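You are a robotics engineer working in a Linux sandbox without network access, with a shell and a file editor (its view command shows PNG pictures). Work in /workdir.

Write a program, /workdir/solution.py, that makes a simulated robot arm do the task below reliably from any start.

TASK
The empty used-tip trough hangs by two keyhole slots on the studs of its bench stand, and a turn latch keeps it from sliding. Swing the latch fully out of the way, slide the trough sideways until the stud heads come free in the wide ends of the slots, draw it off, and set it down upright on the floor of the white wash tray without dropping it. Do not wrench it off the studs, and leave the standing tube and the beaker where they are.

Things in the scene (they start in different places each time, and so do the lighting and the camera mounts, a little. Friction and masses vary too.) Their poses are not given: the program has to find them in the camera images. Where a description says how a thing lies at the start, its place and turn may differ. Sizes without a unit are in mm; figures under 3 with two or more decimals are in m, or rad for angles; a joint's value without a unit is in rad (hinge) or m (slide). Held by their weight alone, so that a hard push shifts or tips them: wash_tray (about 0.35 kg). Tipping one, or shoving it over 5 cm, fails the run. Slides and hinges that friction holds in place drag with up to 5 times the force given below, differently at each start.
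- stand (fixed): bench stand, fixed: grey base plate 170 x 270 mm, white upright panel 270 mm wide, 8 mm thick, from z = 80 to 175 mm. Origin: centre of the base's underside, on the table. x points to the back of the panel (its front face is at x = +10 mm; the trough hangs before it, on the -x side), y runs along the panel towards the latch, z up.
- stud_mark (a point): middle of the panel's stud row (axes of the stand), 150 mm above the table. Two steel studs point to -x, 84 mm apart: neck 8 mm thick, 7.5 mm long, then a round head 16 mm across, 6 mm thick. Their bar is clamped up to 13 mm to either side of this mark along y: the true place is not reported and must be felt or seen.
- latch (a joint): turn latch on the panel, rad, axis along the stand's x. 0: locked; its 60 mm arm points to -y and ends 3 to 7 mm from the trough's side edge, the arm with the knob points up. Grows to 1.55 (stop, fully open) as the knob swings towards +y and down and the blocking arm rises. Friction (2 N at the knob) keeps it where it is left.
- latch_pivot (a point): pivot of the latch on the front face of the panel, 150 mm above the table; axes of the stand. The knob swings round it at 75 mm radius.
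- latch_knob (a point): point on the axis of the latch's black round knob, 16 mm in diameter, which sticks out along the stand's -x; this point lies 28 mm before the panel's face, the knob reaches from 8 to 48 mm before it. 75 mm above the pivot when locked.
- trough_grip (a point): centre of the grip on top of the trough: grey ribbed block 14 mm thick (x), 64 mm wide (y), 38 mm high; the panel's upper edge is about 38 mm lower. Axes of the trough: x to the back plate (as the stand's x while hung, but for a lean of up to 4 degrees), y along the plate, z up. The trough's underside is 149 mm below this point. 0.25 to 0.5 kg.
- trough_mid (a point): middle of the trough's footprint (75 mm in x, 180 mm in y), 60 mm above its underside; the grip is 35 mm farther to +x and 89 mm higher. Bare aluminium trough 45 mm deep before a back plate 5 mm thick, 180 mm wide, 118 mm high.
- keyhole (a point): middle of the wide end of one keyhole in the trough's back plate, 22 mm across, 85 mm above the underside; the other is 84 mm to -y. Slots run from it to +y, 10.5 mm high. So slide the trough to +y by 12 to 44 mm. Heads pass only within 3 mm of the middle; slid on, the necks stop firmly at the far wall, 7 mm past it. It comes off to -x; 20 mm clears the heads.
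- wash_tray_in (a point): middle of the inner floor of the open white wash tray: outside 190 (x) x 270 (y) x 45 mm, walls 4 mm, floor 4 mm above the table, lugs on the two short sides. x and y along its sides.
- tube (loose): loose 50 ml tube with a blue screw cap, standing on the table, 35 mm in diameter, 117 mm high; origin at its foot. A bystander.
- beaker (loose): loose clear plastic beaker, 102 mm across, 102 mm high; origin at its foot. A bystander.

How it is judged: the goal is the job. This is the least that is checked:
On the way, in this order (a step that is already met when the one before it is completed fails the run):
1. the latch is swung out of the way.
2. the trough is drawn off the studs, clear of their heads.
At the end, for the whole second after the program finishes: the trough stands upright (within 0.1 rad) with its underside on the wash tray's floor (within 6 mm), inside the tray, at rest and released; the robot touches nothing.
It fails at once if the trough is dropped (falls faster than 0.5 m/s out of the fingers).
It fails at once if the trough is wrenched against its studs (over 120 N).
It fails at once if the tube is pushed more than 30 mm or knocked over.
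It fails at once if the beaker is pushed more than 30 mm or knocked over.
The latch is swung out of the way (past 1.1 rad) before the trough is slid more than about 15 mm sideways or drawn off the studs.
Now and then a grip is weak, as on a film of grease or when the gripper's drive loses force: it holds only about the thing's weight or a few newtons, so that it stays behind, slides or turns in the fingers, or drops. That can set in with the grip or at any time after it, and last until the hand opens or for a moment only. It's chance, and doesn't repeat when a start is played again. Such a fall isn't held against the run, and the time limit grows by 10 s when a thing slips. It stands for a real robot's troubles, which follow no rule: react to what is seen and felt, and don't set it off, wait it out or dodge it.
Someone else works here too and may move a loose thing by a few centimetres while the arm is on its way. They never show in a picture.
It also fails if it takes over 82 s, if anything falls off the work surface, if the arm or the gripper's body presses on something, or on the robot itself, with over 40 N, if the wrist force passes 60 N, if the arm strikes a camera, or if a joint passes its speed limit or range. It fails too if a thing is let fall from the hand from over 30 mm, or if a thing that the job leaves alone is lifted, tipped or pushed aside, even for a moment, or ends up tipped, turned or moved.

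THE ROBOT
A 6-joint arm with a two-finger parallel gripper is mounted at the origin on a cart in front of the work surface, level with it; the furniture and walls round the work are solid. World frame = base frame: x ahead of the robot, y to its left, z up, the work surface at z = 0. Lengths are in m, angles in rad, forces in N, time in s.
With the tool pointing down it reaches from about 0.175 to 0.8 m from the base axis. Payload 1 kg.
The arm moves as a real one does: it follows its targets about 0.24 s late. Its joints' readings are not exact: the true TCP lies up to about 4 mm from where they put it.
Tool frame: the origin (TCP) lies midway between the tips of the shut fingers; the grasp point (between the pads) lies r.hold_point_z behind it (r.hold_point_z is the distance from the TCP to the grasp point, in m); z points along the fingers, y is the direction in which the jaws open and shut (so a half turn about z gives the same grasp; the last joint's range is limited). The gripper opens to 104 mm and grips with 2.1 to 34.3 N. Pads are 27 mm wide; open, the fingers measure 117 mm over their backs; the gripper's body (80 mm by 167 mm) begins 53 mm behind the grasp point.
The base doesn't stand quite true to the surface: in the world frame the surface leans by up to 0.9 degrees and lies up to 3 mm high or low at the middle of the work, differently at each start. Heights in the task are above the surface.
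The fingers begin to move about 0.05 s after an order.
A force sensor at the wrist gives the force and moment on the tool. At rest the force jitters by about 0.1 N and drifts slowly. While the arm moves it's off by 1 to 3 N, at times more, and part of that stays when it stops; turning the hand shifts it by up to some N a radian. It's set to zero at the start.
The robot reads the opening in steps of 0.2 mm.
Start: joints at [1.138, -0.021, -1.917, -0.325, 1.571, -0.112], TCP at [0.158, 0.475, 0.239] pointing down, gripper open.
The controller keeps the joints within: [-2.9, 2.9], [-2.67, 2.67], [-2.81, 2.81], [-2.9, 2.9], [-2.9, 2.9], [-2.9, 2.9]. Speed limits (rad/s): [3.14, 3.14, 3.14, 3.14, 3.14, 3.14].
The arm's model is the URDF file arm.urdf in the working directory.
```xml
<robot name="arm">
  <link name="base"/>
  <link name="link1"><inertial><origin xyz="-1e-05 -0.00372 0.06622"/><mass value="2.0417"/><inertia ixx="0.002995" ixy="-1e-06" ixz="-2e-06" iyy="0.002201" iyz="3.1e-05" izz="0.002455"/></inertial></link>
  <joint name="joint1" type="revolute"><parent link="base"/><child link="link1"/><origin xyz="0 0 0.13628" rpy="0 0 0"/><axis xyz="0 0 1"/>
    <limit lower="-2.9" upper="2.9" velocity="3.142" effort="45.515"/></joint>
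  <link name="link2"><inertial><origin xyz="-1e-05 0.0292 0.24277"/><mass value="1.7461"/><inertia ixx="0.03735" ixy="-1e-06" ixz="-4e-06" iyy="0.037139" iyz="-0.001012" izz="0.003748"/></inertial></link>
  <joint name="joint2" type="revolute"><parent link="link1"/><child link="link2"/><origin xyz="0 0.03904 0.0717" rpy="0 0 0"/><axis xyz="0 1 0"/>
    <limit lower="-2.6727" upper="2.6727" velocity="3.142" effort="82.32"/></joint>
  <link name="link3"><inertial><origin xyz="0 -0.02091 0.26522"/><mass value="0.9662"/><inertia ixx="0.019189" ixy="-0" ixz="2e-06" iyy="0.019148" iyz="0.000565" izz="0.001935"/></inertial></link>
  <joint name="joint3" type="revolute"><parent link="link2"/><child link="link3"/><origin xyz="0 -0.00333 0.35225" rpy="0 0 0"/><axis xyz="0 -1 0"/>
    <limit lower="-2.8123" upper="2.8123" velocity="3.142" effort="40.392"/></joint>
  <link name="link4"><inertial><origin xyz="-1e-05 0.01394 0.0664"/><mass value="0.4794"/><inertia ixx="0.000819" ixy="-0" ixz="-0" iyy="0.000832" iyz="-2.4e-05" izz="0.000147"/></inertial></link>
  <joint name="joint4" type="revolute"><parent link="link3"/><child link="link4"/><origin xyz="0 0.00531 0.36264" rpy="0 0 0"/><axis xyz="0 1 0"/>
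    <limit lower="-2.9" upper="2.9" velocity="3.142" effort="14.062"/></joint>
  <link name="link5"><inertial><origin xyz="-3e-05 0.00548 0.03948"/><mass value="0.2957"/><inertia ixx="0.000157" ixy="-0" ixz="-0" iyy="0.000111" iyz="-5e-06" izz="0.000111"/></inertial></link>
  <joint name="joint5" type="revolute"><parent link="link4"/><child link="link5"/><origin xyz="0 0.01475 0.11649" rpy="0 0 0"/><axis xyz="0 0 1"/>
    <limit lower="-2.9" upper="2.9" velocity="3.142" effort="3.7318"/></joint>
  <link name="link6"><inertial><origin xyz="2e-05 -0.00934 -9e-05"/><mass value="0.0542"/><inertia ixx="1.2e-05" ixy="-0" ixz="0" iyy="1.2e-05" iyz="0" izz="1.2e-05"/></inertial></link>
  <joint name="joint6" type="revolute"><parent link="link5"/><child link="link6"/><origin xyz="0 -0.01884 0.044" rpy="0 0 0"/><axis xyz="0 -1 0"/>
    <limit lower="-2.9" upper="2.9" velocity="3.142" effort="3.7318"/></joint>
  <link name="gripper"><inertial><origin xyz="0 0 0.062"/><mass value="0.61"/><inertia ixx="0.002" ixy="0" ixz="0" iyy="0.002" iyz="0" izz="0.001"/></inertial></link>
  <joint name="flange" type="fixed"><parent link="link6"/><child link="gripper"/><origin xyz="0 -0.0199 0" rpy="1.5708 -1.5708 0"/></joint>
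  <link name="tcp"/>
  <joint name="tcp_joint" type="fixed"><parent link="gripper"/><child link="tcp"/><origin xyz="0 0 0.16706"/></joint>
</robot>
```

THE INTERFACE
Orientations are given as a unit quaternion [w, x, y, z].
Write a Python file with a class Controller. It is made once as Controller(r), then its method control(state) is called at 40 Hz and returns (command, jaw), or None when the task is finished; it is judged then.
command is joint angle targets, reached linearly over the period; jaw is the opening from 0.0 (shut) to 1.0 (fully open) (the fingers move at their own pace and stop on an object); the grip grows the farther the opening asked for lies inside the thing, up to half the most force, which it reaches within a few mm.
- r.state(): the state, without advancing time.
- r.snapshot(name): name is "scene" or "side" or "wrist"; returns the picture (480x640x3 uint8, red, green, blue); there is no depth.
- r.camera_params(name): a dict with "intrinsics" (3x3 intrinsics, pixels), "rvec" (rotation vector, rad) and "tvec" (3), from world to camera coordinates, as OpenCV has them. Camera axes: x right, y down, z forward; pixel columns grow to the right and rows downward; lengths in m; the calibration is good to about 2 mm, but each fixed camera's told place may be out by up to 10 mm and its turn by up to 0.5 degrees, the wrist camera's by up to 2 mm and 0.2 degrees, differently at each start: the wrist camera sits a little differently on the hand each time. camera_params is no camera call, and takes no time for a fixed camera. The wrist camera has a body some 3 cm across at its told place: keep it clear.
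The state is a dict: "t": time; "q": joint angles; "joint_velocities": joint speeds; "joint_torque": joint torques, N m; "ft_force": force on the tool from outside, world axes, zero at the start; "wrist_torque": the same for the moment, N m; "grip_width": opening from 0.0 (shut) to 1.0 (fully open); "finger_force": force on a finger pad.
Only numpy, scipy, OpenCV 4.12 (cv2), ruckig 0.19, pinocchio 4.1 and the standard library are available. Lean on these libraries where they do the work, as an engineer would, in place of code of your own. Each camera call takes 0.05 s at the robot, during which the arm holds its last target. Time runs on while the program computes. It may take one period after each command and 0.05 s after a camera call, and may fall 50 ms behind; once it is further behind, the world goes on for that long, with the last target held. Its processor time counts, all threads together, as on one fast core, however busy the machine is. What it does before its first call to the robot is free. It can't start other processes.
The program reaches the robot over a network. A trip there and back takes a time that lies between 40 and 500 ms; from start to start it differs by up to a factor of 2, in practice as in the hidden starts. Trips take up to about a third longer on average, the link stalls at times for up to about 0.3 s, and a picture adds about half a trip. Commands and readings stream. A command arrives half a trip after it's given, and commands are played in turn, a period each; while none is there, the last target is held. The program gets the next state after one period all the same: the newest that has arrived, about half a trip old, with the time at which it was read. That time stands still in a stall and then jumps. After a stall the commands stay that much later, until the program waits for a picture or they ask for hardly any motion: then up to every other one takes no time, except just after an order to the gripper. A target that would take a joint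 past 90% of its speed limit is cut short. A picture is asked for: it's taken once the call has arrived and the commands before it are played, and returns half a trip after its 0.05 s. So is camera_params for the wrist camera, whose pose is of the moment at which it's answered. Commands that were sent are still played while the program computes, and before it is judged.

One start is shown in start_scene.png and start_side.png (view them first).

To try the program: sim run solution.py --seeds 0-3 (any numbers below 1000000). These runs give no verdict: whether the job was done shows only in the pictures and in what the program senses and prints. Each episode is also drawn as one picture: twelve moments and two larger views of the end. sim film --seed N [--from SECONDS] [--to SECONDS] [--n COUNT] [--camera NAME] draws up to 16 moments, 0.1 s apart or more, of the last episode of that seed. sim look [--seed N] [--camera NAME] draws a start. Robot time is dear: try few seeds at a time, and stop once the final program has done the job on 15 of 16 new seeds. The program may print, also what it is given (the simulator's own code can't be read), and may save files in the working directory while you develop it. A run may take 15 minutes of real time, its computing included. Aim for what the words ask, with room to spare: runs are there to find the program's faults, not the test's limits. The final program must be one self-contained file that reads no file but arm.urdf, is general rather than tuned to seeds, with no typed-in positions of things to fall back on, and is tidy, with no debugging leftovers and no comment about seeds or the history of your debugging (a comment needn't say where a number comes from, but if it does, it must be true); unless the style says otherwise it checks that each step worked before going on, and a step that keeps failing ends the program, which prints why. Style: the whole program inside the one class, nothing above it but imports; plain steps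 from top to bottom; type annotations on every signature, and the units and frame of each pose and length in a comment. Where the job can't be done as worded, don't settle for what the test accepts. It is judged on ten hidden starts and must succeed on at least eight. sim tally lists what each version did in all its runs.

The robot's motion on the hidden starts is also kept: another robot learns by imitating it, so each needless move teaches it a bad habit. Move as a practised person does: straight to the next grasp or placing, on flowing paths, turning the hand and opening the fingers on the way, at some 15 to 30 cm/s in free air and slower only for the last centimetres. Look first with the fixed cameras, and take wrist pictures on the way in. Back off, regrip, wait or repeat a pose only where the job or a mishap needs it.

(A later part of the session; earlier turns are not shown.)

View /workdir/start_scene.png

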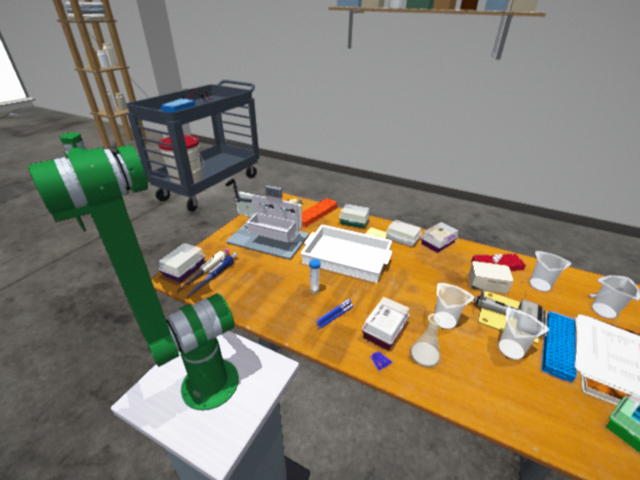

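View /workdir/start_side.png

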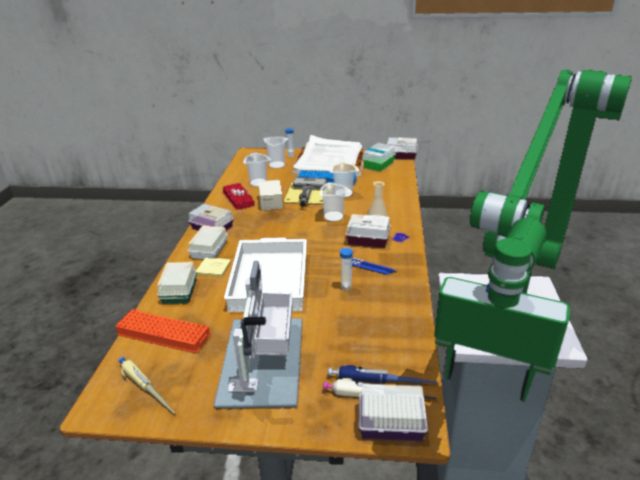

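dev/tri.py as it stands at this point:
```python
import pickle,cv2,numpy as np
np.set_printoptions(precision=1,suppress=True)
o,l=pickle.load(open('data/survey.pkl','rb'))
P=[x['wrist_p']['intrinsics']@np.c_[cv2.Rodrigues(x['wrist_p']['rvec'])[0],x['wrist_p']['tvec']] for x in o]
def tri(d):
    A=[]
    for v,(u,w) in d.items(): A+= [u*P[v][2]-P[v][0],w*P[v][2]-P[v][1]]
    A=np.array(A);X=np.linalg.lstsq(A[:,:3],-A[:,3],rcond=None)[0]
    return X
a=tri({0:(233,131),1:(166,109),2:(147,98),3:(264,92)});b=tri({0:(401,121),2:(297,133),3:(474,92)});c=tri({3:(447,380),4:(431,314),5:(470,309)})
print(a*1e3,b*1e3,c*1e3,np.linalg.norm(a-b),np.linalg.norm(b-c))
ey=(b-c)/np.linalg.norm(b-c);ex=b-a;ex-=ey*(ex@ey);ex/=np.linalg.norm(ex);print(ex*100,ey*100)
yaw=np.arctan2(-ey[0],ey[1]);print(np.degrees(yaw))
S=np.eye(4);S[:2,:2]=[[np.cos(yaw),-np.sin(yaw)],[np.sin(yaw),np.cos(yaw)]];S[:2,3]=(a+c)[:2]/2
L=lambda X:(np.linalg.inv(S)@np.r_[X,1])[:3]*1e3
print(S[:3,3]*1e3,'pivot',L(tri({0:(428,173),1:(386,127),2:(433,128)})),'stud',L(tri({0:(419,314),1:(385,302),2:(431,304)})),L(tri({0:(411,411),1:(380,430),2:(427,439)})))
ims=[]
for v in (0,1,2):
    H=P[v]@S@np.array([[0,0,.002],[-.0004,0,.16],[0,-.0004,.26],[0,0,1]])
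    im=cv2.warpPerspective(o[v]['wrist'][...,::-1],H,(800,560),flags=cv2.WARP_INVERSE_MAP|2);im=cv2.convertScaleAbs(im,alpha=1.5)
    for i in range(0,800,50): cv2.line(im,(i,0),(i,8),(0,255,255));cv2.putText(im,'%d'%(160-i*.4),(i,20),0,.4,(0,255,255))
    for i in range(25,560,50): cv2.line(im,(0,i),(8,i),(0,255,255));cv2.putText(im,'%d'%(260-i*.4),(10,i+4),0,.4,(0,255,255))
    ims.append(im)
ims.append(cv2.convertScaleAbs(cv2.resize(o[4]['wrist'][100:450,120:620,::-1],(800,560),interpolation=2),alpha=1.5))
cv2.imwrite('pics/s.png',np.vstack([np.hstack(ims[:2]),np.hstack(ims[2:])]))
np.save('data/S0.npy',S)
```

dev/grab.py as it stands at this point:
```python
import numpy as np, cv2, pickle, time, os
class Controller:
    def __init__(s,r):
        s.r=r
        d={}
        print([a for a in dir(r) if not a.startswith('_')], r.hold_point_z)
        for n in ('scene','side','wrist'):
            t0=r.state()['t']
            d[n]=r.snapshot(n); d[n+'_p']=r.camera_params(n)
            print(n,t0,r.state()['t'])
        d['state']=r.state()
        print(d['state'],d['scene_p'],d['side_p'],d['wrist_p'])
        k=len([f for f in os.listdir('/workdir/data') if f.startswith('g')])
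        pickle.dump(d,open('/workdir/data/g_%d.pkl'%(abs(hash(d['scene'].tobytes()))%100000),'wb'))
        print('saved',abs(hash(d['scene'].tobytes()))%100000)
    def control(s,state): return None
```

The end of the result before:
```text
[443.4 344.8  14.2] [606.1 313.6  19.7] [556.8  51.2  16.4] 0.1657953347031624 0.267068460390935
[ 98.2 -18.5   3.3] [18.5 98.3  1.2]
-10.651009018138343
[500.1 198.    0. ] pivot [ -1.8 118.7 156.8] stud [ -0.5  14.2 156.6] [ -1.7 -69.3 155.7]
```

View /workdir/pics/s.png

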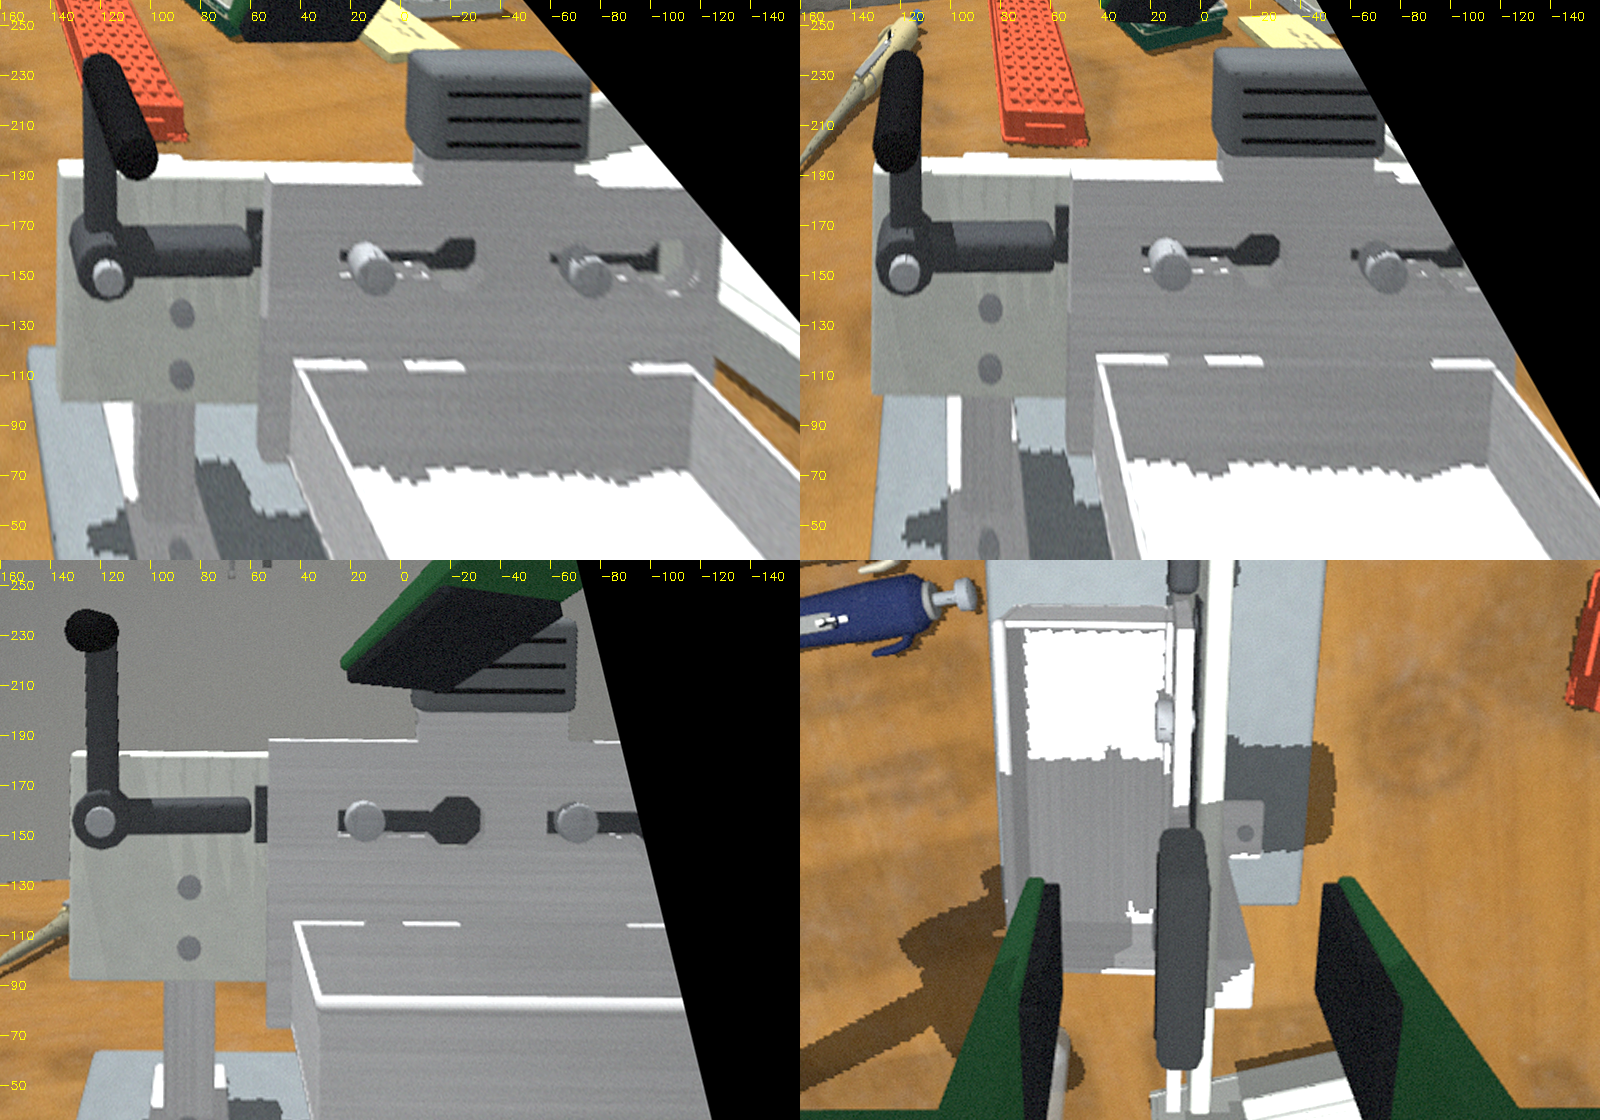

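```bash
cd /workdir; python3 -c "
import pickle,numpy as np
np.set_printoptions(precision=4,suppress=True,linewidth=170)
o,l=pickle.load(open('data/survey.pkl','rb'))
for i in list(range(0,112,4))+list(range(150,220,4)):
    s,q=l[i];print(i,s['t'],q[[0,1,3]],(s['q']-q),s['ft_force'].round(1))
print([round(s['grip_width'],2) for s,q in l[312:380:2]])
"
sed -i "s/^        print(\[a.*//; s/^        print(d\['state.*//; s/^            print(n,t0.*//; s/for n in ('scene','side','wrist')/for n in ('scene','side')/" dev/grab.py; sim run dev/grab.py --seeds 2-15 | grep -E "saved|seed" | paste - -
```

```text
0 0.0 [ 1.1403 -0.0192 -0.3201] [0. 0. 0. 0. 0. 0.] [0. 0. 0.]
4 0.0667 [ 1.1398 -0.0193 -0.3206] [0.0005 0.0002 0.0002 0.0004 0.0005 0.0007] [ 0.   0.1 -0. ]
8 0.1667 [ 1.1371 -0.0201 -0.3235] [0.0032 0.0009 0.0015 0.0034 0.0036 0.0049] [0.1 0.  0. ]
12 0.2583 [ 1.1304 -0.022  -0.3307] [0.0099 0.0027 0.0046 0.0106 0.0112 0.015 ] [-0.   0.1  0. ]
16 0.3667 [ 1.1188 -0.0252 -0.3432] [0.0205 0.006  0.0101 0.0216 0.0224 0.0301] [-0.3  0.4  0.2]
20 0.4583 [ 1.1018 -0.03   -0.3613] [0.0348 0.0108 0.018  0.037  0.0388 0.0522] [-0.2  0.  -0. ]
24 0.5667 [ 1.0797 -0.0362 -0.385 ] [0.0508 0.0153 0.026  0.0541 0.0572 0.0775] [-0.3  0.6 -0.8]
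28 0.6667 [ 1.0529 -0.0437 -0.4137] [0.0678 0.0198 0.0331 0.0724 0.0767 0.105 ] [-0.5  0.5  0.3]
32 0.7167 [ 1.0224 -0.0523 -0.4465] [0.0917 0.0263 0.0441 0.0981 0.104  0.1424] [-1.  -0.2 -0.1]
36 0.8667 [ 0.9891 -0.0616 -0.4821] [0.0978 0.0277 0.0464 0.1049 0.1112 0.1516] [-0.7 -0.3 -0.5]
40 0.9667 [ 0.9545 -0.0713 -0.5191] [0.1087 0.0308 0.0515 0.1168 0.1239 0.1687] [-1.5 -0.4 -0.7]
44 1.0583 [ 0.92   -0.081  -0.5562] [0.1183 0.0334 0.056  0.1271 0.1349 0.1834] [-0.6  1.   0.2]
48 1.1667 [ 0.8867 -0.0904 -0.5918] [0.1186 0.0334 0.0562 0.1275 0.1354 0.1841] [-0.   0.1 -0.5]
52 1.2667 [ 0.8562 -0.099  -0.6246] [0.1167 0.033  0.0554 0.1257 0.1335 0.1814] [-1.   0.5  0.1]
56 1.3667 [ 0.8294 -0.1065 -0.6532] [0.1103 0.0312 0.0524 0.119  0.1265 0.1718] [-0.7  2.  -0.6]
60 1.4667 [ 0.8073 -0.1127 -0.677 ] [0.0996 0.0283 0.0477 0.108  0.1149 0.156 ] [-0.4  0.1 -0.2]
64 1.5667 [ 0.7903 -0.1174 -0.6951] [0.0844 0.0243 0.0412 0.0933 0.0995 0.1349] [-1.2  0.3  0.1]
68 1.6667 [ 0.7787 -0.1207 -0.7076] [0.0658 0.0199 0.0337 0.0761 0.0809 0.1103] [ 0.2 -0.5  0.2]
72 1.7667 [ 0.772  -0.1226 -0.7148] [0.0488 0.015  0.0256 0.0579 0.0619 0.0839] [-0.8  1.4 -0.7]
76 1.8583 [ 0.7693 -0.1234 -0.7177] [0.0337 0.0107 0.0185 0.0416 0.0445 0.0604] [ 0.3 -0.7 -0.4]
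80 1.9667 [ 0.7688 -0.1235 -0.7182] [0.0194 0.0064 0.011  0.0248 0.0267 0.036 ] [ 0.1 -0.4 -0.4]
84 2.0667 [ 0.7688 -0.1235 -0.7182] [0.0107 0.0036 0.0063 0.014  0.0152 0.0204] [-0.4 -0.3 -0.6]
88 2.1667 [ 0.7688 -0.1235 -0.7182] [0.0057 0.0019 0.0033 0.0075 0.0082 0.0109] [-0.7  0.2 -0.6]
92 2.2667 [ 0.7688 -0.1235 -0.7182] [0.0031 0.001  0.0017 0.0038 0.0043 0.0056] [-0.8  0.3 -0.2]
96 2.3667 [ 0.7688 -0.1235 -0.7182] [0.0018 0.0005 0.0009 0.0019 0.0022 0.0028] [-0.8  0.2 -0.7]
100 2.4667 [ 0.7688 -0.1235 -0.7182] [0.0011 0.0003 0.0004 0.0009 0.0012 0.0014] [-0.6  0.3 -0.5]
104 2.5667 [ 0.7688 -0.1235 -0.7182] [0.001  0.0001 0.0002 0.0004 0.0006 0.0007] [-0.5  0.1 -0.5]
108 3.2083 [ 0.7687 -0.1235 -0.7184] [ 0.0005  0.      0.0001  0.0003 -0.0001  0.0001] [-0.4  0.1 -0.6]
150 4.2583 [ 0.644  -0.1275 -1.0347] [ 0.0569  0.0019  0.0731  0.1444 -0.0446  0.0752] [-0.4 -0.3  0.5]
154 4.3583 [ 0.6262 -0.1281 -1.0799] [ 0.0572  0.0018  0.0737  0.1456 -0.045   0.0758] [-0.9  0.2 -0.4]
158 4.45 [ 0.61   -0.1287 -1.121 ] [ 0.057   0.0018  0.0732  0.145  -0.0449  0.0755] [-0.4  0.7 -0.4]
162 4.5583 [ 0.596  -0.1291 -1.1565] [ 0.0516  0.0017  0.0663  0.1313 -0.0408  0.0684] [-0.4  1.  -0.3]
166 4.6583 [ 0.5846 -0.1295 -1.1854] [ 0.0459  0.0015  0.059   0.1169 -0.0364  0.0608] [-0.6 -0.2  0.1]
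170 4.7583 [ 0.5761 -0.1298 -1.207 ] [ 0.0386  0.0012  0.0497  0.0987 -0.0309  0.0514] [-1.1 -0.2  0.4]
174 4.85 [ 0.5705 -0.1299 -1.2213] [ 0.0313  0.001   0.0407  0.0808 -0.0255  0.0421] [-0.8 -0.2  0.1]
178 4.9583 [ 0.5674 -0.13   -1.229 ] [ 0.0214  0.0006  0.0286  0.057  -0.018   0.0297] [-1.   0.3  0.6]
182 5.0583 [ 0.5663 -0.1301 -1.2318] [ 0.0129  0.0004  0.0187  0.0374 -0.0118  0.0195] [-1.  -0.1  0.2]
186 5.15 [ 0.5662 -0.1301 -1.232 ] [ 0.0063  0.0003  0.0115  0.0229 -0.0073  0.0119] [-1.8 -0.   0. ]
190 5.2583 [ 0.5662 -0.1301 -1.232 ] [ 0.0022  0.0001  0.006   0.0118 -0.0038  0.0062] [-1.  -0.   0.7]
194 5.3583 [ 0.5662 -0.1301 -1.232 ] [ 0.0011  0.0001  0.0031  0.0061 -0.002   0.0032] [-1.1  0.4  0.7]
198 5.45 [ 0.5662 -0.1301 -1.232 ] [ 0.0009 -0.      0.0017  0.0032 -0.001   0.0017] [-1.1  0.2  0.6]
202 5.5583 [ 0.5662 -0.1301 -1.232 ] [ 0.0019  0.      0.0008  0.0015 -0.0005  0.0007] [-0.9  0.3  0.8]
206 5.6583 [ 0.5662 -0.1301 -1.232 ] [ 0.0035 -0.      0.0005  0.0007 -0.0002  0.0004] [-0.9  0.3  0.6]
210 5.75 [ 0.5662 -0.1301 -1.232 ] [ 0.0027 -0.      0.0003  0.0003  0.0001  0.0002] [-0.9  0.1  0.6]
214 6.4167 [ 0.5664 -0.1291 -1.2337] [-0.0003 -0.001   0.0001  0.0017  0.0005  0.0002] [-1.   0.4  0.4]
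218 6.5167 [ 0.568  -0.123  -1.2443] [-0.0018 -0.0072  0.0011  0.0122  0.003   0.0016] [-1.1  0.2  0.4]
[1.0, 1.0, 1.0, 1.0, 1.0, 0.94, 0.83, 0.7, 0.56, 0.43, 0.29, 0.2, 0.05, 0.02, 0.01, 0.0, 0.0, 0.0, 0.0, 0.0, 0.0, 0.0, 0.0, 0.0, 0.0, 0.0, 0.0, 0.0, 0.0, 0.0, 0.0, 0.0, 0.0, 0.0]
seed 2: ran (1.7 s)	    saved 59294
seed 3: ran (1.61 s)	    saved 43234
seed 4: ran (1.67 s)	    saved 10499
seed 5: ran (1.81 s)	    saved 62832
seed 6: ran (1.62 s)	    saved 99861
seed 7: ran (1.65 s)	    saved 44641
seed 8: ran (1.7 s)	    saved 16333
seed 9: ran (1.58 s)	    saved 71560
seed 10: ran (1.72 s)	    saved 84817
seed 11: ran (1.75 s)	    saved 98140
seed 12: ran (1.65 s)	    saved 44610
seed 13: ran (1.59 s)	    saved 31348
seed 14: ran (1.62 s)	    saved 20225
seed 15: ran (1.64 s)	    saved 34276
```

```bash
cd /workdir; cat > dev/vis.py <<'E'
import itertools
from types import SimpleNamespace
import cv2
import numpy as np
from scipy import ndimage
from scipy.spatial.transform import Rotation

class V:
    STAND = 1e-3*np.array([
        [-85, 85, -135, 135, 0, 10, 0],
        [10, 18, -135, 135, 80, 175, 0]])
    LATCH = 1e-3*np.array([
        [-9, -1, -60, -10, -7, 7, 2],
        [-9, -1, -6, 6, 10, 70, 2],
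        [-48, -8, -8, 8, 67, 83, 8]])
    TROUGH = 1e-3*np.array([
        [-2.5, 2.5, -90, 90, -149, -31, 0],
        [-7, 7, -32, 32, -19, 19, 3],
        [-72.5, -69.5, -80, 80, -149, -104, 0],
        [-69.5, -2.5, -80, -77, -149, -104, 0],
        [-69.5, -2.5, 77, 80, -149, -104, 0],
        [-69.5, -2.5, -77, 77, -149, -146, 0]])
    TRAY = 1e-3*np.array([
        [-95, -91, -135, 135, 0, 45, 0],
        [91, 95, -135, 135, 0, 45, 0],
        [-91, 91, -135, -131, 0, 45, 0],
        [-91, 91, 131, 135, 0, 45, 0],
        [-91, 91, -131, 131, 0, 4, 0]])
    PIVOT = np.array([.010,.120,.150])
    HUNG = np.array([.004,-.035,.2128])

    @staticmethod
    def pose(xyz=(0,0,0), rotvec=(0,0,0)):
        xyz, rotvec = np.asarray(xyz, float), np.asarray(rotvec, float)
        out = np.zeros(np.broadcast_shapes(xyz.shape, rotvec.shape)[:-1] + (4, 4))
        out[..., :3, :3] = Rotation.from_rotvec(rotvec).as_matrix()
        out[..., :3, 3] = xyz
        out[..., 3, 3] = 1
        return out

    def make_view(self, image, params, hand=()):
        extrinsic = self.pose(np.ravel(params['tvec']), np.ravel(params['rvec']))
        rgb = cv2.GaussianBlur(image.astype(np.float32), (0, 0), 0.8)
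        tone = np.log(rgb + 25)
        gx = cv2.Sobel(tone, cv2.CV_32F, 1, 0, scale=1/8)
        gy = cv2.Sobel(tone, cv2.CV_32F, 0, 1, scale=1/8)
        mean = np.full((1, 3), 1/3, np.float32)
        xx, xy, yy = (cv2.transform(a*b, mean) for a, b in ((gx, gx), (gx, gy), (gy, gy)))
        field = cv2.merge([xx - yy, 2*xy]) / (xx + yy + 0.03**2)[..., None]
        r, g, b = cv2.split(rgb)
        top = np.maximum(np.maximum(r, g), b)
        grey = (top - np.minimum(np.minimum(r, g), b)) < 0.33*(top + 20)
        return SimpleNamespace(matrix=params['intrinsics'] @ extrinsic[:3], eye=np.linalg.inv(extrinsic)[:3, 3], tone=tone, field=field, grey=grey, hand=list(hand), image=image)

    def outline(self, view, bodies, others=(), step=0.006):
        """world points & tangents"""
        points, tangents, owner = [], [], []
        index = 0
        for boxes, pose in bodies:
            eye = pose[:3, :3].T @ (view.eye - pose[:3, 3])
            for box in boxes:
                radius = box[6]
                span = box[:6].reshape(3, 2) + [radius, -radius]
                for a in range(3):
                    b, c = (a+1) % 3, (a+2) % 3
                    count = int((span[a, 1] - span[a, 0]) / step)
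                    for i, j in itertools.product((0, 1), repeat=2):
                        front_b = (eye[b] - span[b, i]) * (2*i-1) > 0
                        front_c = (eye[c] - span[c, j]) * (2*j-1) > 0
                        if count < 1 or not (front_b != front_c if radius else front_b or front_c):
                            continue
                        side = np.array([span[c, j] - eye[c], eye[b] - span[b, i]])
                        side *= radius * np.sign(side @ [2*i-1, 2*j-1]) / np.hypot(*side)
                        edge = np.empty((count, 3))
                        edge[:, a] = span[a, 0] + (np.arange(count) + .5) / count * (span[a, 1] - span[a, 0])
                        edge[:, b], edge[:, c] = span[b, i] + side[0], span[c, j] + side[1]
                        points.append(edge @ pose[:3, :3].T + pose[:3, 3])
                        tangents += [pose[:3, a]] * count
                        owner += [index] * count
                index += 1
        points, tangents = np.vstack(points), np.array(tangents)
        hits = self.hidden(view, points, [*bodies, *others, *view.hand])
        hits[np.arange(len(points)), owner] = False
        uv, _ = self.project(view.matrix, points, tangents)
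        keep = ~hits.any(1) & (uv > 4).all(1) & (uv < [635, 475]).all(1)
        return points[keep], tangents[keep]

    def hidden(self, view, points, bodies):
        hits = []
        for boxes, pose in bodies:
            eye = pose[:3, :3].T @ (view.eye - pose[:3, 3])
            ray = (points - view.eye) @ pose[:3, :3] + 1e-12
            t0 = (boxes[:, 0:6:2] + 2e-4 - eye) / ray[:, None]
            t1 = (boxes[:, 1:6:2] - 2e-4 - eye) / ray[:, None]
            enter, leave = np.minimum(t0, t1).max(2), np.maximum(t0, t1).min(2)
            hits.append((enter < leave) & (enter < 1) & (leave > 0))
        return np.hstack(hits)

    @staticmethod
    def project(matrix, points, tangents):
        linear = np.swapaxes(matrix[..., :3], -1, -2)
        p = points @ linear + matrix[..., None, :, 3]
        t = tangents @ linear
        uv = p[..., :2] / p[..., 2:]
        along = t[..., :2] - uv * t[..., 2:]
        along /= np.hypot(along[..., :1], along[..., 1:]) + 1e-9
        return uv, along[..., ::-1] * np.float32([-1, 1])

    def match(self, view, points, tangents, moves, blur):
        field = cv2.GaussianBlur(view.field, (0, 0), blur)
        f = np.float32
        uv, n = self.project(f(view.matrix @ moves), f(points), f(tangents))
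        seen = cv2.remap(field, uv, None, cv2.INTER_LINEAR)
        return (seen[..., 0] * (n[..., 0]**2 - n[..., 1]**2) + seen[..., 1] * 2*n[..., 0]*n[..., 1]).mean(1)

    def refine(self, views, bodies, frame, sigma, others=(), reaches=(6, 4, 3, 2, 2)):
        """bodies given in frame; returns the refined frame and support"""
        prior, delta = frame, np.zeros(6)
        inv = np.linalg.inv(frame)
        samples = []
        for view in views:
            p, t = self.outline(view, [(b, frame @ T) for b, T in bodies], others, 0.004)
            samples.append((p @ inv[:3, :3].T + inv[:3, 3], t @ inv[:3, :3].T))
        for reach in reaches:
            rows, gaps, strengths = [], [], []
            frame = prior @ self.pose(delta[:3], delta[3:])
            for view, (p, t) in zip(views, samples):
                M = view.matrix @ frame
                uv, n = self.project(M, p, t)
                steps = np.arange(-reach - 1, reach + 1.01, 0.5)
                line = cv2.remap(view.tone, np.float32(uv[:, None] + steps[:, None]*n[:, None]), None, cv2.INTER_LINEAR, borderMode=cv2.BORDER_REPLICATE)
                slope = np.linalg.norm(line[:, 2:] - line[:, :-2], axis=2)
                left, mid, right = slope[:, :-2], slope[:, 1:-1], slope[:, 2:]
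                strength = ((mid >= left) & (mid > right)) * mid**2/(mid**2 + 0.05**2)
                k = np.arange(len(p)), (strength * np.exp(-(steps[2:-2]/reach)**2)).argmax(1)
                gaps.append(steps[2:-2][k[1]] + np.clip(0.25*(right[k]-left[k])/(2*mid[k]-left[k]-right[k]+1e-9), -.25, .25))
                strengths.append(strength[k])
                depth = p @ M[2, :3] + M[2, 3]
                grad = (n @ M[:2, :3] - (n*uv).sum(1)[:, None]*M[2, :3]) / depth[:, None]
                rows.append(np.hstack([grad, np.cross(p, grad)]))
            J, gap, strength = np.vstack(rows), np.concatenate(gaps), np.concatenate(strengths)
            step = np.zeros(6)
            for _ in range(4):
                w = 0.1 * strength / (1 + ((gap - J @ step)/(0.35*reach))**2)
                step = np.linalg.solve(J.T @ (J*w[:, None]) + np.diag(np.power(sigma, -2.)), J.T @ (w*gap) - delta/np.square(sigma))
            delta += step
        res = gap - J @ step
        self.last=(samples,res,strength)
        return prior @ self.pose(delta[:3], delta[3:]), float(np.mean(strength*(np.abs(res) < 1.2)))

    def latch_pose(self, angle):
        return self.pose(self.PIVOT, (-angle, 0, 0))

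def draw(v, view, bodies, others=(), k=2, col=(0,255,0), im=None):
    if im is None: im = cv2.resize(view.image[..., ::-1], None, fx=k, fy=k, interpolation=2)
    p, t = v.outline(view, bodies, others, 0.004)
    uv, n = v.project(view.matrix, p, t)
    for u in uv: cv2.circle(im, tuple(np.round(((u+.5)*k-.5)*8).astype(int)), 8, col, -1, cv2.LINE_AA, 3)
    return im
E
cat > dev/t1.py <<'E'
import sys;sys.path.insert(0,'dev')
from vis import *
import pickle,time,pinocchio as pin
np.set_printoptions(precision=2,suppress=True)
o,l=pickle.load(open('data/survey.pkl','rb'));v=V()
m=pin.buildModelFromUrdf('arm.urdf');D=m.createData()
def hand(st):
    pin.framesForwardKinematics(m,D,st['q']);T=D.oMf[m.getFrameId('tcp')].homogeneous.copy();w=st['grip_width']*52
    return [(1e-3*np.array([[-16,16,w-2,w+11,-30,2,0],[-16,16,-w-11,-w+2,-30,2,0],[-17,17,w-2,w+19,-70,-30,0],[-17,17,-w-19,-w+2,-70,-30,0],[-42,42,-86,86,-140,-63,0]]),T)]
views=[v.make_view(x['wrist'],x['wrist_p'],hand(x['state'])) for x in o]
S=np.load('data/S0.npy');S[2,3]=.006
I=np.eye(4)
sb=[(v.STAND,I),(v.LATCH,v.latch_pose(0))]
sh=lambda T:(T[:3,3]*1e3,np.degrees(Rotation.from_matrix(T[:3,:3]).as_rotvec()))
G=S@v.pose(v.HUNG,(0,-.035,0))
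for _ in range(2):
  S,s=v.refine(views,sb,S,[.02,.02,.02,.02,.02,.1],[(v.TROUGH,G)]);print(sh(S),s)
  G,s=v.refine(views,[(v.TROUGH,I)],G,[.02,.02,.02,.05,.05,.05],[(b,S@T) for b,T in sb]);print(sh(np.linalg.inv(S)@G),s)
ims=[]
for w in views:
  t=time.time();S1,s=v.refine([w],sb,S,[.02,.02,.02,.02,.02,.1],[(v.TROUGH,G)]);G1,g=v.refine([w],[(v.TROUGH,I)],G,[.02,.02,.02,.05,.05,.05],[(b,S@T) for b,T in sb]);print(sh(np.linalg.inv(S)@S1),round(s,2),sh(np.linalg.inv(G)@G1),round(g,2),time.time()-t)
  im=draw(v,w,[(b,S1@T) for b,T in sb],[(v.TROUGH,G1)]);ims.append(draw(v,w,[(v.TROUGH,G1)],[(b,S1@T) for b,T in sb],col=(0,0,255),im=im))
cv2.imwrite('pics/s.png',np.vstack([np.hstack([ims[0][150:,400:1150],ims[2][150:,200:1280]]),np.hstack([ims[3][100:910,400:1150],ims[4][:810,100:1180]])]))
pickle.dump((S,G),open('data/SG.pkl','wb'))
E
python3 dev/t1.py
```

View /workdir/pics/s.png

```text
(array([499.09, 197.59,   7.14]), array([  0.32,   0.22, -11.  ])) 0.64316326379776
(array([  1.77, -35.44, 213.23]), array([-0.66, -2.71, -0.07])) 0.515596866607666
(array([499.09, 197.6 ,   7.14]), array([  0.35,   0.22, -10.99])) 0.6410256624221802
(array([  1.82, -35.92, 213.15]), array([-0.47, -2.66, -0.06])) 0.5010766983032227
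(array([ 0.57, -0.22, -1.55]), array([-0.25, -0.17, -0.09])) 0.67 (array([ 0.29, -0.09, -1.51]), array([0.38, 0.36, 0.23])) 0.58 0.011034965515136719
(array([ 2.1 , -0.63, -1.52]), array([-0.2 , -0.28, -0.35])) 0.73 (array([ 1.4 , -1.37, -1.12]), array([0.51, 0.06, 0.43])) 0.54 0.011137962341308594
(array([ 3.63,  0.54, -0.6 ]), array([-0.28, -0.65, -0.19])) 0.72 (array([ 1.49,  0.58, -1.5 ]), array([ 0.27, -0.36,  0.56])) 0.63 0.010681629180908203
(array([ 0.23, -0.19, -0.36]), array([ 0.33,  0.09, -0.  ])) 0.84 (array([ 0.86, -1.18,  0.1 ]), array([0.67, 0.28, 0.24])) 0.47 0.011055231094360352
(array([ 0.06, -0.93, -0.13]), array([0.08, 0.06, 0.01])) 0.79 (array([ 0.07, -1.46, -2.53]), array([ 0.29,  0.11, -0.1 ])) 0.71 0.011510372161865234
(array([-0.47, -0.46,  0.9 ]), array([-0.16,  0.19,  0.11])) 0.78 (array([ 0.88, -1.36,  4.4 ]), array([ 1.04, -0.29, -0.14])) 0.63 0.011466503143310547
```

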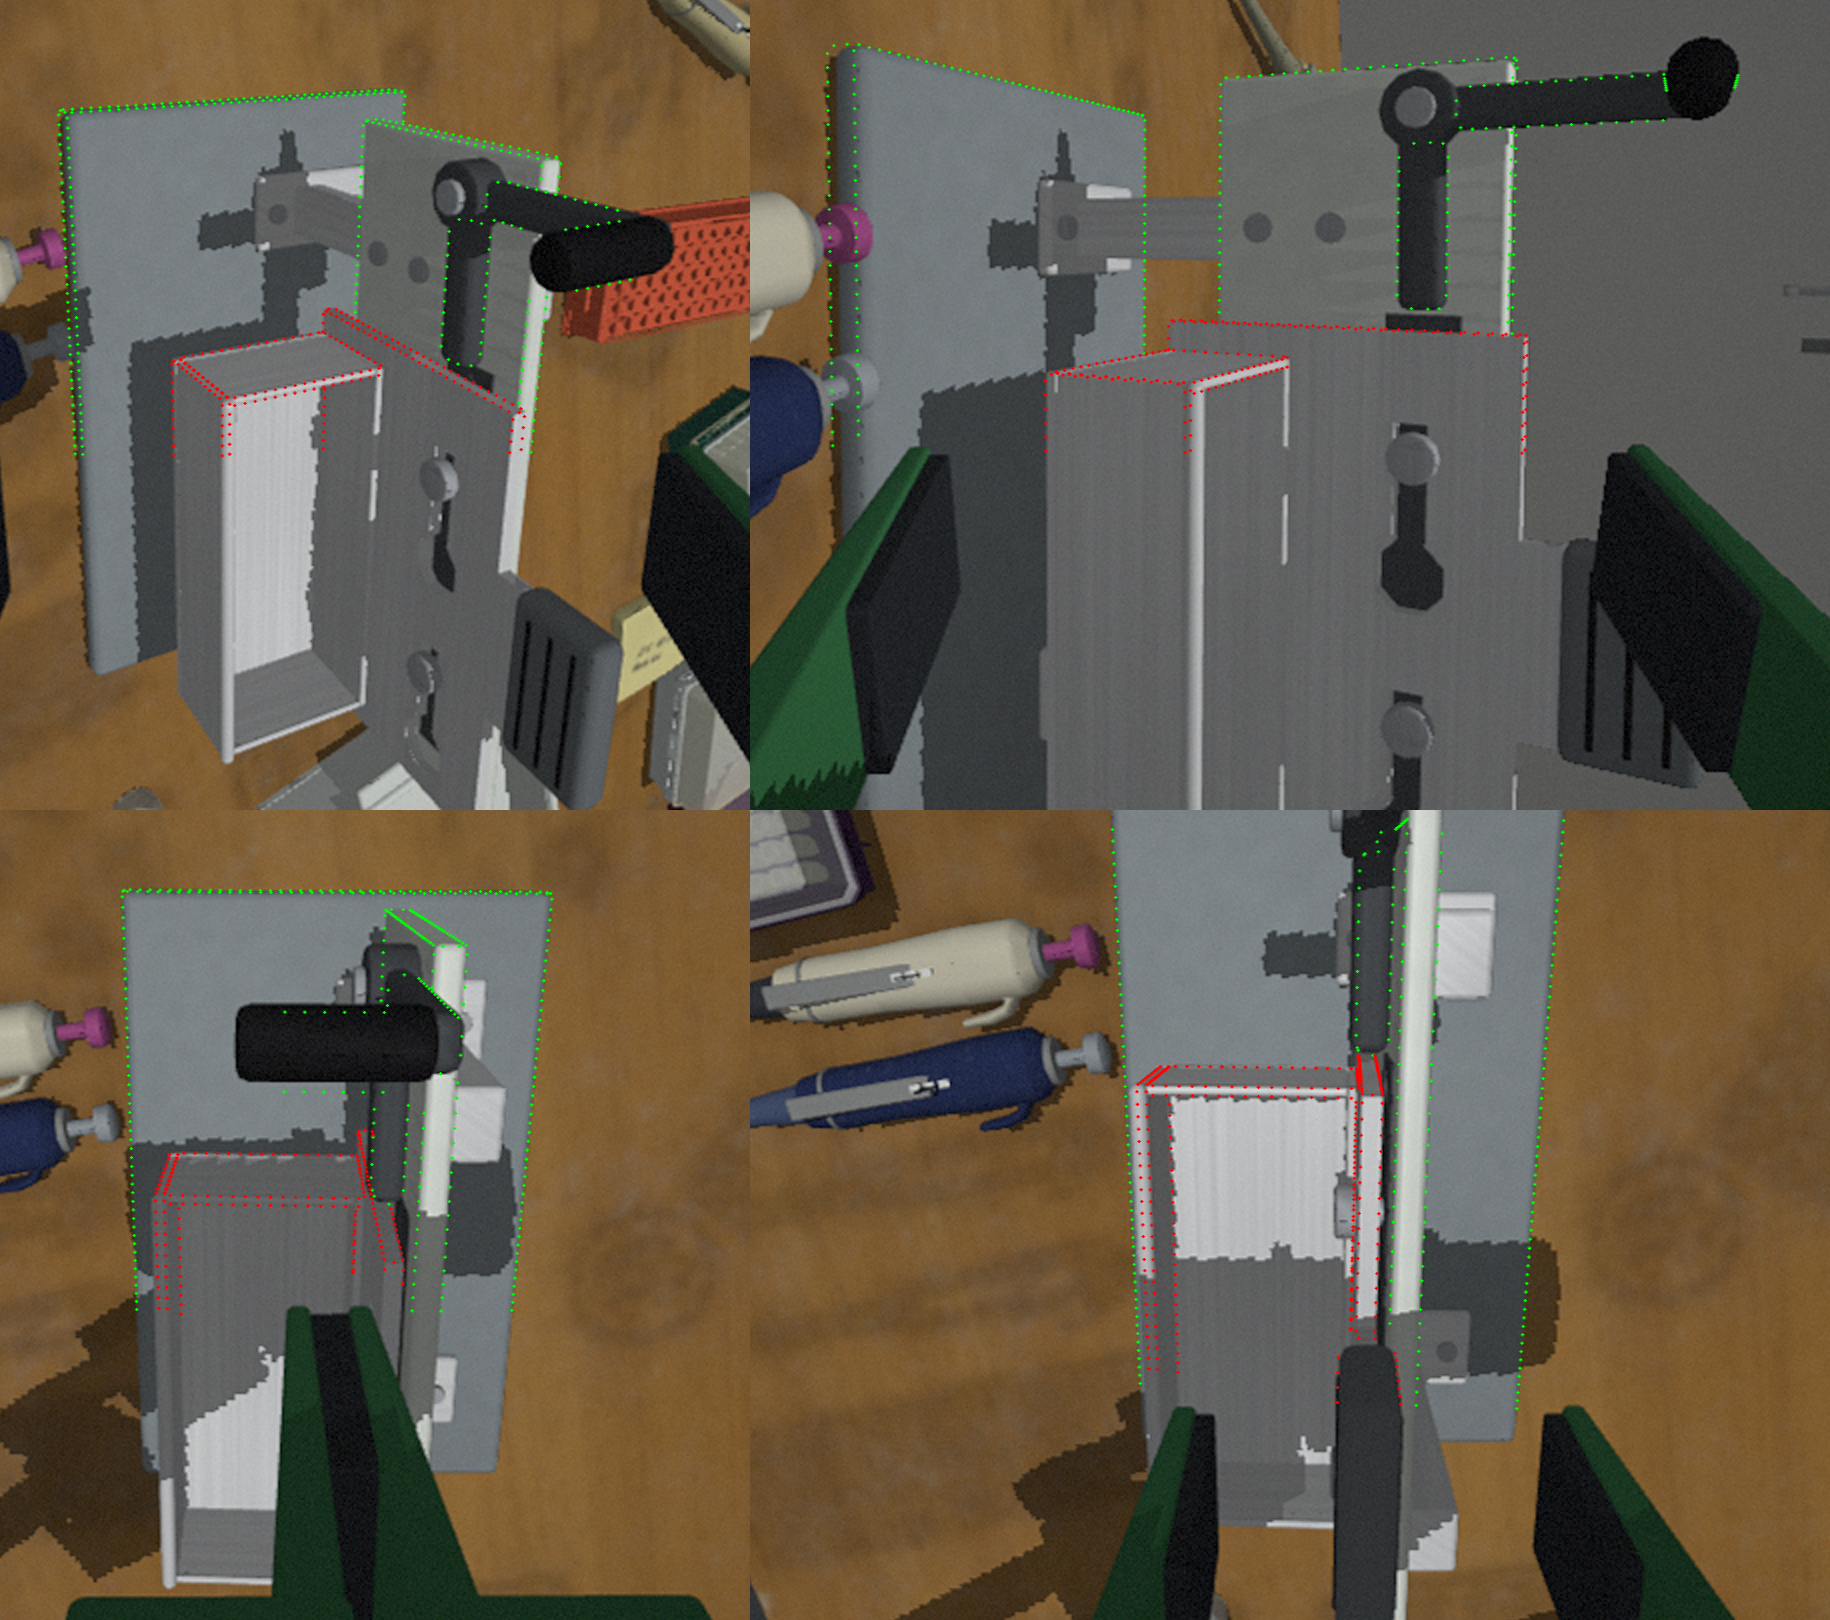

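```bash
cd /workdir; cat >> dev/vis.py <<'E'

def search(self, views, bodies, core, yaws, height=0.0):
    xs, ys = np.arange(0.25, 0.80, 0.008), np.arange(-0.60, 0.60, 0.008)
    places = np.stack(np.meshgrid(xs, ys, [height], indexing='ij'), -1)[:, :, 0]
    likely = np.ones(places.shape[:2], bool)
    for view in views:
        uv, _ = self.project(view.matrix, places.reshape(-1, 1, 3) + core, np.ones(3))
        grey = cv2.remap(np.float32(view.grey), np.float32(uv), None, cv2.INTER_NEAREST)
        likely &= ndimage.binary_dilation(grey.mean(1).reshape(likely.shape) > 0.85)
    middle = places[likely].mean(0)
    scores = np.zeros((len(views), len(yaws), *likely.shape))
    for (i, view), (j, yaw) in itertools.product(enumerate(views), enumerate(yaws)):
        frame = self.pose(middle, (0, 0, yaw))
        p, t = self.outline(view, [(b, frame @ T) for b, T in bodies], step=0.02)
        scores[i, j][likely] = self.match(view, p, t, self.pose(places[likely] - middle), 1.0)
    total = ndimage.maximum_filter(scores, (1, 1, 5, 5)).sum(0) + 0.3*scores.sum(0)
    j, a, b = np.unravel_index(total.argmax(), total.shape)
    t2=total.copy(); t2[:,max(a-8,0):a+9,max(b-8,0):b+9]=0
    print(likely.sum(), len(p), 'best %.2f 2nd %.2f'%(total.max(), t2.max()),end=' | ')
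    return self.pose(places[a, b], (0, 0, yaws[j]))
V.search=search
E
cat > dev/t2.py <<'E'
import sys;sys.path.insert(0,'dev')
from vis import *
import pickle,time,glob
cv2.setNumThreads(1)
v=V();I=np.eye(4);ims=[]
ids=[83244,25345,59294,43234,10499,62832,99861,44641,16333,71560,84817,98140,44610,31348,20225,34276]
for k in ids:
  d=pickle.load(open(f'data/g_{k}.pkl','rb'));t=time.time()
  views=[v.make_view(d[n],d[n+'_p']) for n in('scene','side')];t1=time.time()-t
  sb=[(v.STAND,I),(v.LATCH,v.latch_pose(0)),(v.TROUGH,v.pose(v.HUNG,(0,-.04,0)))]
  S=v.search(views,sb,np.array([[x,y,z] for x,z in((-.03,.01),(-.03,.09),(0,.14)) for y in(-.07,-.02,.03)]),np.radians(np.arange(-42,43,6)))
  t2=time.time()-t
  T=v.search(views,[(v.TRAY,I)],np.array([[x,y,.02] for x in(-.06,0,.06) for y in(-.07,0,.07)]),np.radians(np.arange(-90,90,6)))
  print('%.2f %.2f %.2f'%(t1,t2,time.time()-t),S[:2,3].round(3),np.degrees(np.arctan2(S[1,0],S[0,0])).round(),T[:2,3].round(3),np.degrees(np.arctan2(T[1,0],T[0,0])).round())
  for w,c in zip(views,[np.s_[320:700,380:940],np.s_[400:880,300:760]]):
    im=draw(v,w,[(b,S@U) for b,U in sb]);im=draw(v,w,[(v.TRAY,T)],im=im,col=(0,0,255))[c];ims.append(cv2.resize(im,(im.shape[1]*220//im.shape[0],220),interpolation=3))
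cv2.imwrite('pics/s.png',np.vstack([np.hstack(ims[i:i+8]) for i in range(0,32,8)]))
E
OMP_NUM_THREADS=1 python3 dev/t2.py
```

View /workdir/pics/s.png

```text
446 164 best 1.29 2nd 0.54 | 521 145 best 1.47 2nd 0.82 | 0.03 0.25 0.64 [0.498 0.208] -12.0 [ 0.554 -0.2  ] 6.0
551 159 best 1.49 2nd 0.84 | 451 144 best 1.70 2nd 1.00 | 0.02 0.27 0.62 [ 0.578 -0.28 ] 12.0 [0.57 0.08] 0.0
441 168 best 1.36 2nd 0.53 | 573 145 best 1.36 2nd 0.77 | 0.01 0.24 0.64 [0.562 0.208] -12.0 [ 0.57  -0.192] -6.0
676 170 best 1.41 2nd 0.53 | 486 145 best 1.56 2nd 0.89 | 0.01 0.32 0.69 [ 0.546 -0.16 ] 0.0 [0.594 0.248] -6.0
602 165 best 1.41 2nd 0.56 | 589 144 best 1.67 2nd 0.83 | 0.01 0.29 0.71 [0.538 0.168] -12.0 [ 0.578 -0.288] -6.0
725 167 best 1.34 2nd 0.51 | 459 146 best 1.61 2nd 0.94 | 0.01 0.32 0.68 [ 0.554 -0.24 ] -6.0 [0.554 0.256] -6.0
488 166 best 1.32 2nd 0.61 | 709 145 best 1.41 2nd 0.75 | 0.01 0.25 0.72 [0.57  0.184] 0.0 [ 0.554 -0.144] 0.0
775 169 best 1.51 2nd 0.56 | 537 145 best 1.58 2nd 0.91 | 0.02 0.33 0.72 [ 0.562 -0.096] -6.0 [0.538 0.272] 6.0
490 165 best 1.43 2nd 0.73 | 429 144 best 1.49 2nd 0.82 | 0.01 0.25 0.57 [0.538 0.152] 6.0 [ 0.594 -0.208] 0.0
538 169 best 1.36 2nd 0.63 | 487 145 best 1.58 2nd 0.98 | 0.01 0.26 0.61 [ 0.586 -0.104] 6.0 [0.554 0.224] 6.0
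568 161 best 1.29 2nd 0.51 | 499 144 best 1.41 2nd 0.74 | 0.01 0.26 0.62 [ 0.602 -0.312] -6.0 [0.578 0.12 ] 6.0
461 159 best 1.20 2nd 0.47 | 591 144 best 1.20 2nd 0.55 | 0.02 0.25 0.67 [0.482 0.128] -12.0 [ 0.554 -0.288] -6.0
620 166 best 1.42 2nd 0.46 | 490 145 best 1.62 2nd 0.97 | 0.01 0.29 0.66 [ 0.602 -0.256] -6.0 [0.578 0.208] -6.0
693 167 best 1.48 2nd 0.53 | 468 145 best 1.55 2nd 0.98 | 0.01 0.30 0.66 [ 0.602 -0.184] -6.0 [0.586 0.24 ] -6.0
683 166 best 1.32 2nd 0.65 | 481 146 best 1.55 2nd 0.79 | 0.01 0.30 0.67 [ 0.538 -0.168] 6.0 [0.538 0.264] 6.0
418 166 best 1.44 2nd 0.60 | 556 145 best 1.39 2nd 0.83 | 0.01 0.23 0.61 [0.554 0.2  ] -12.0 [ 0.554 -0.144] 0.0
```

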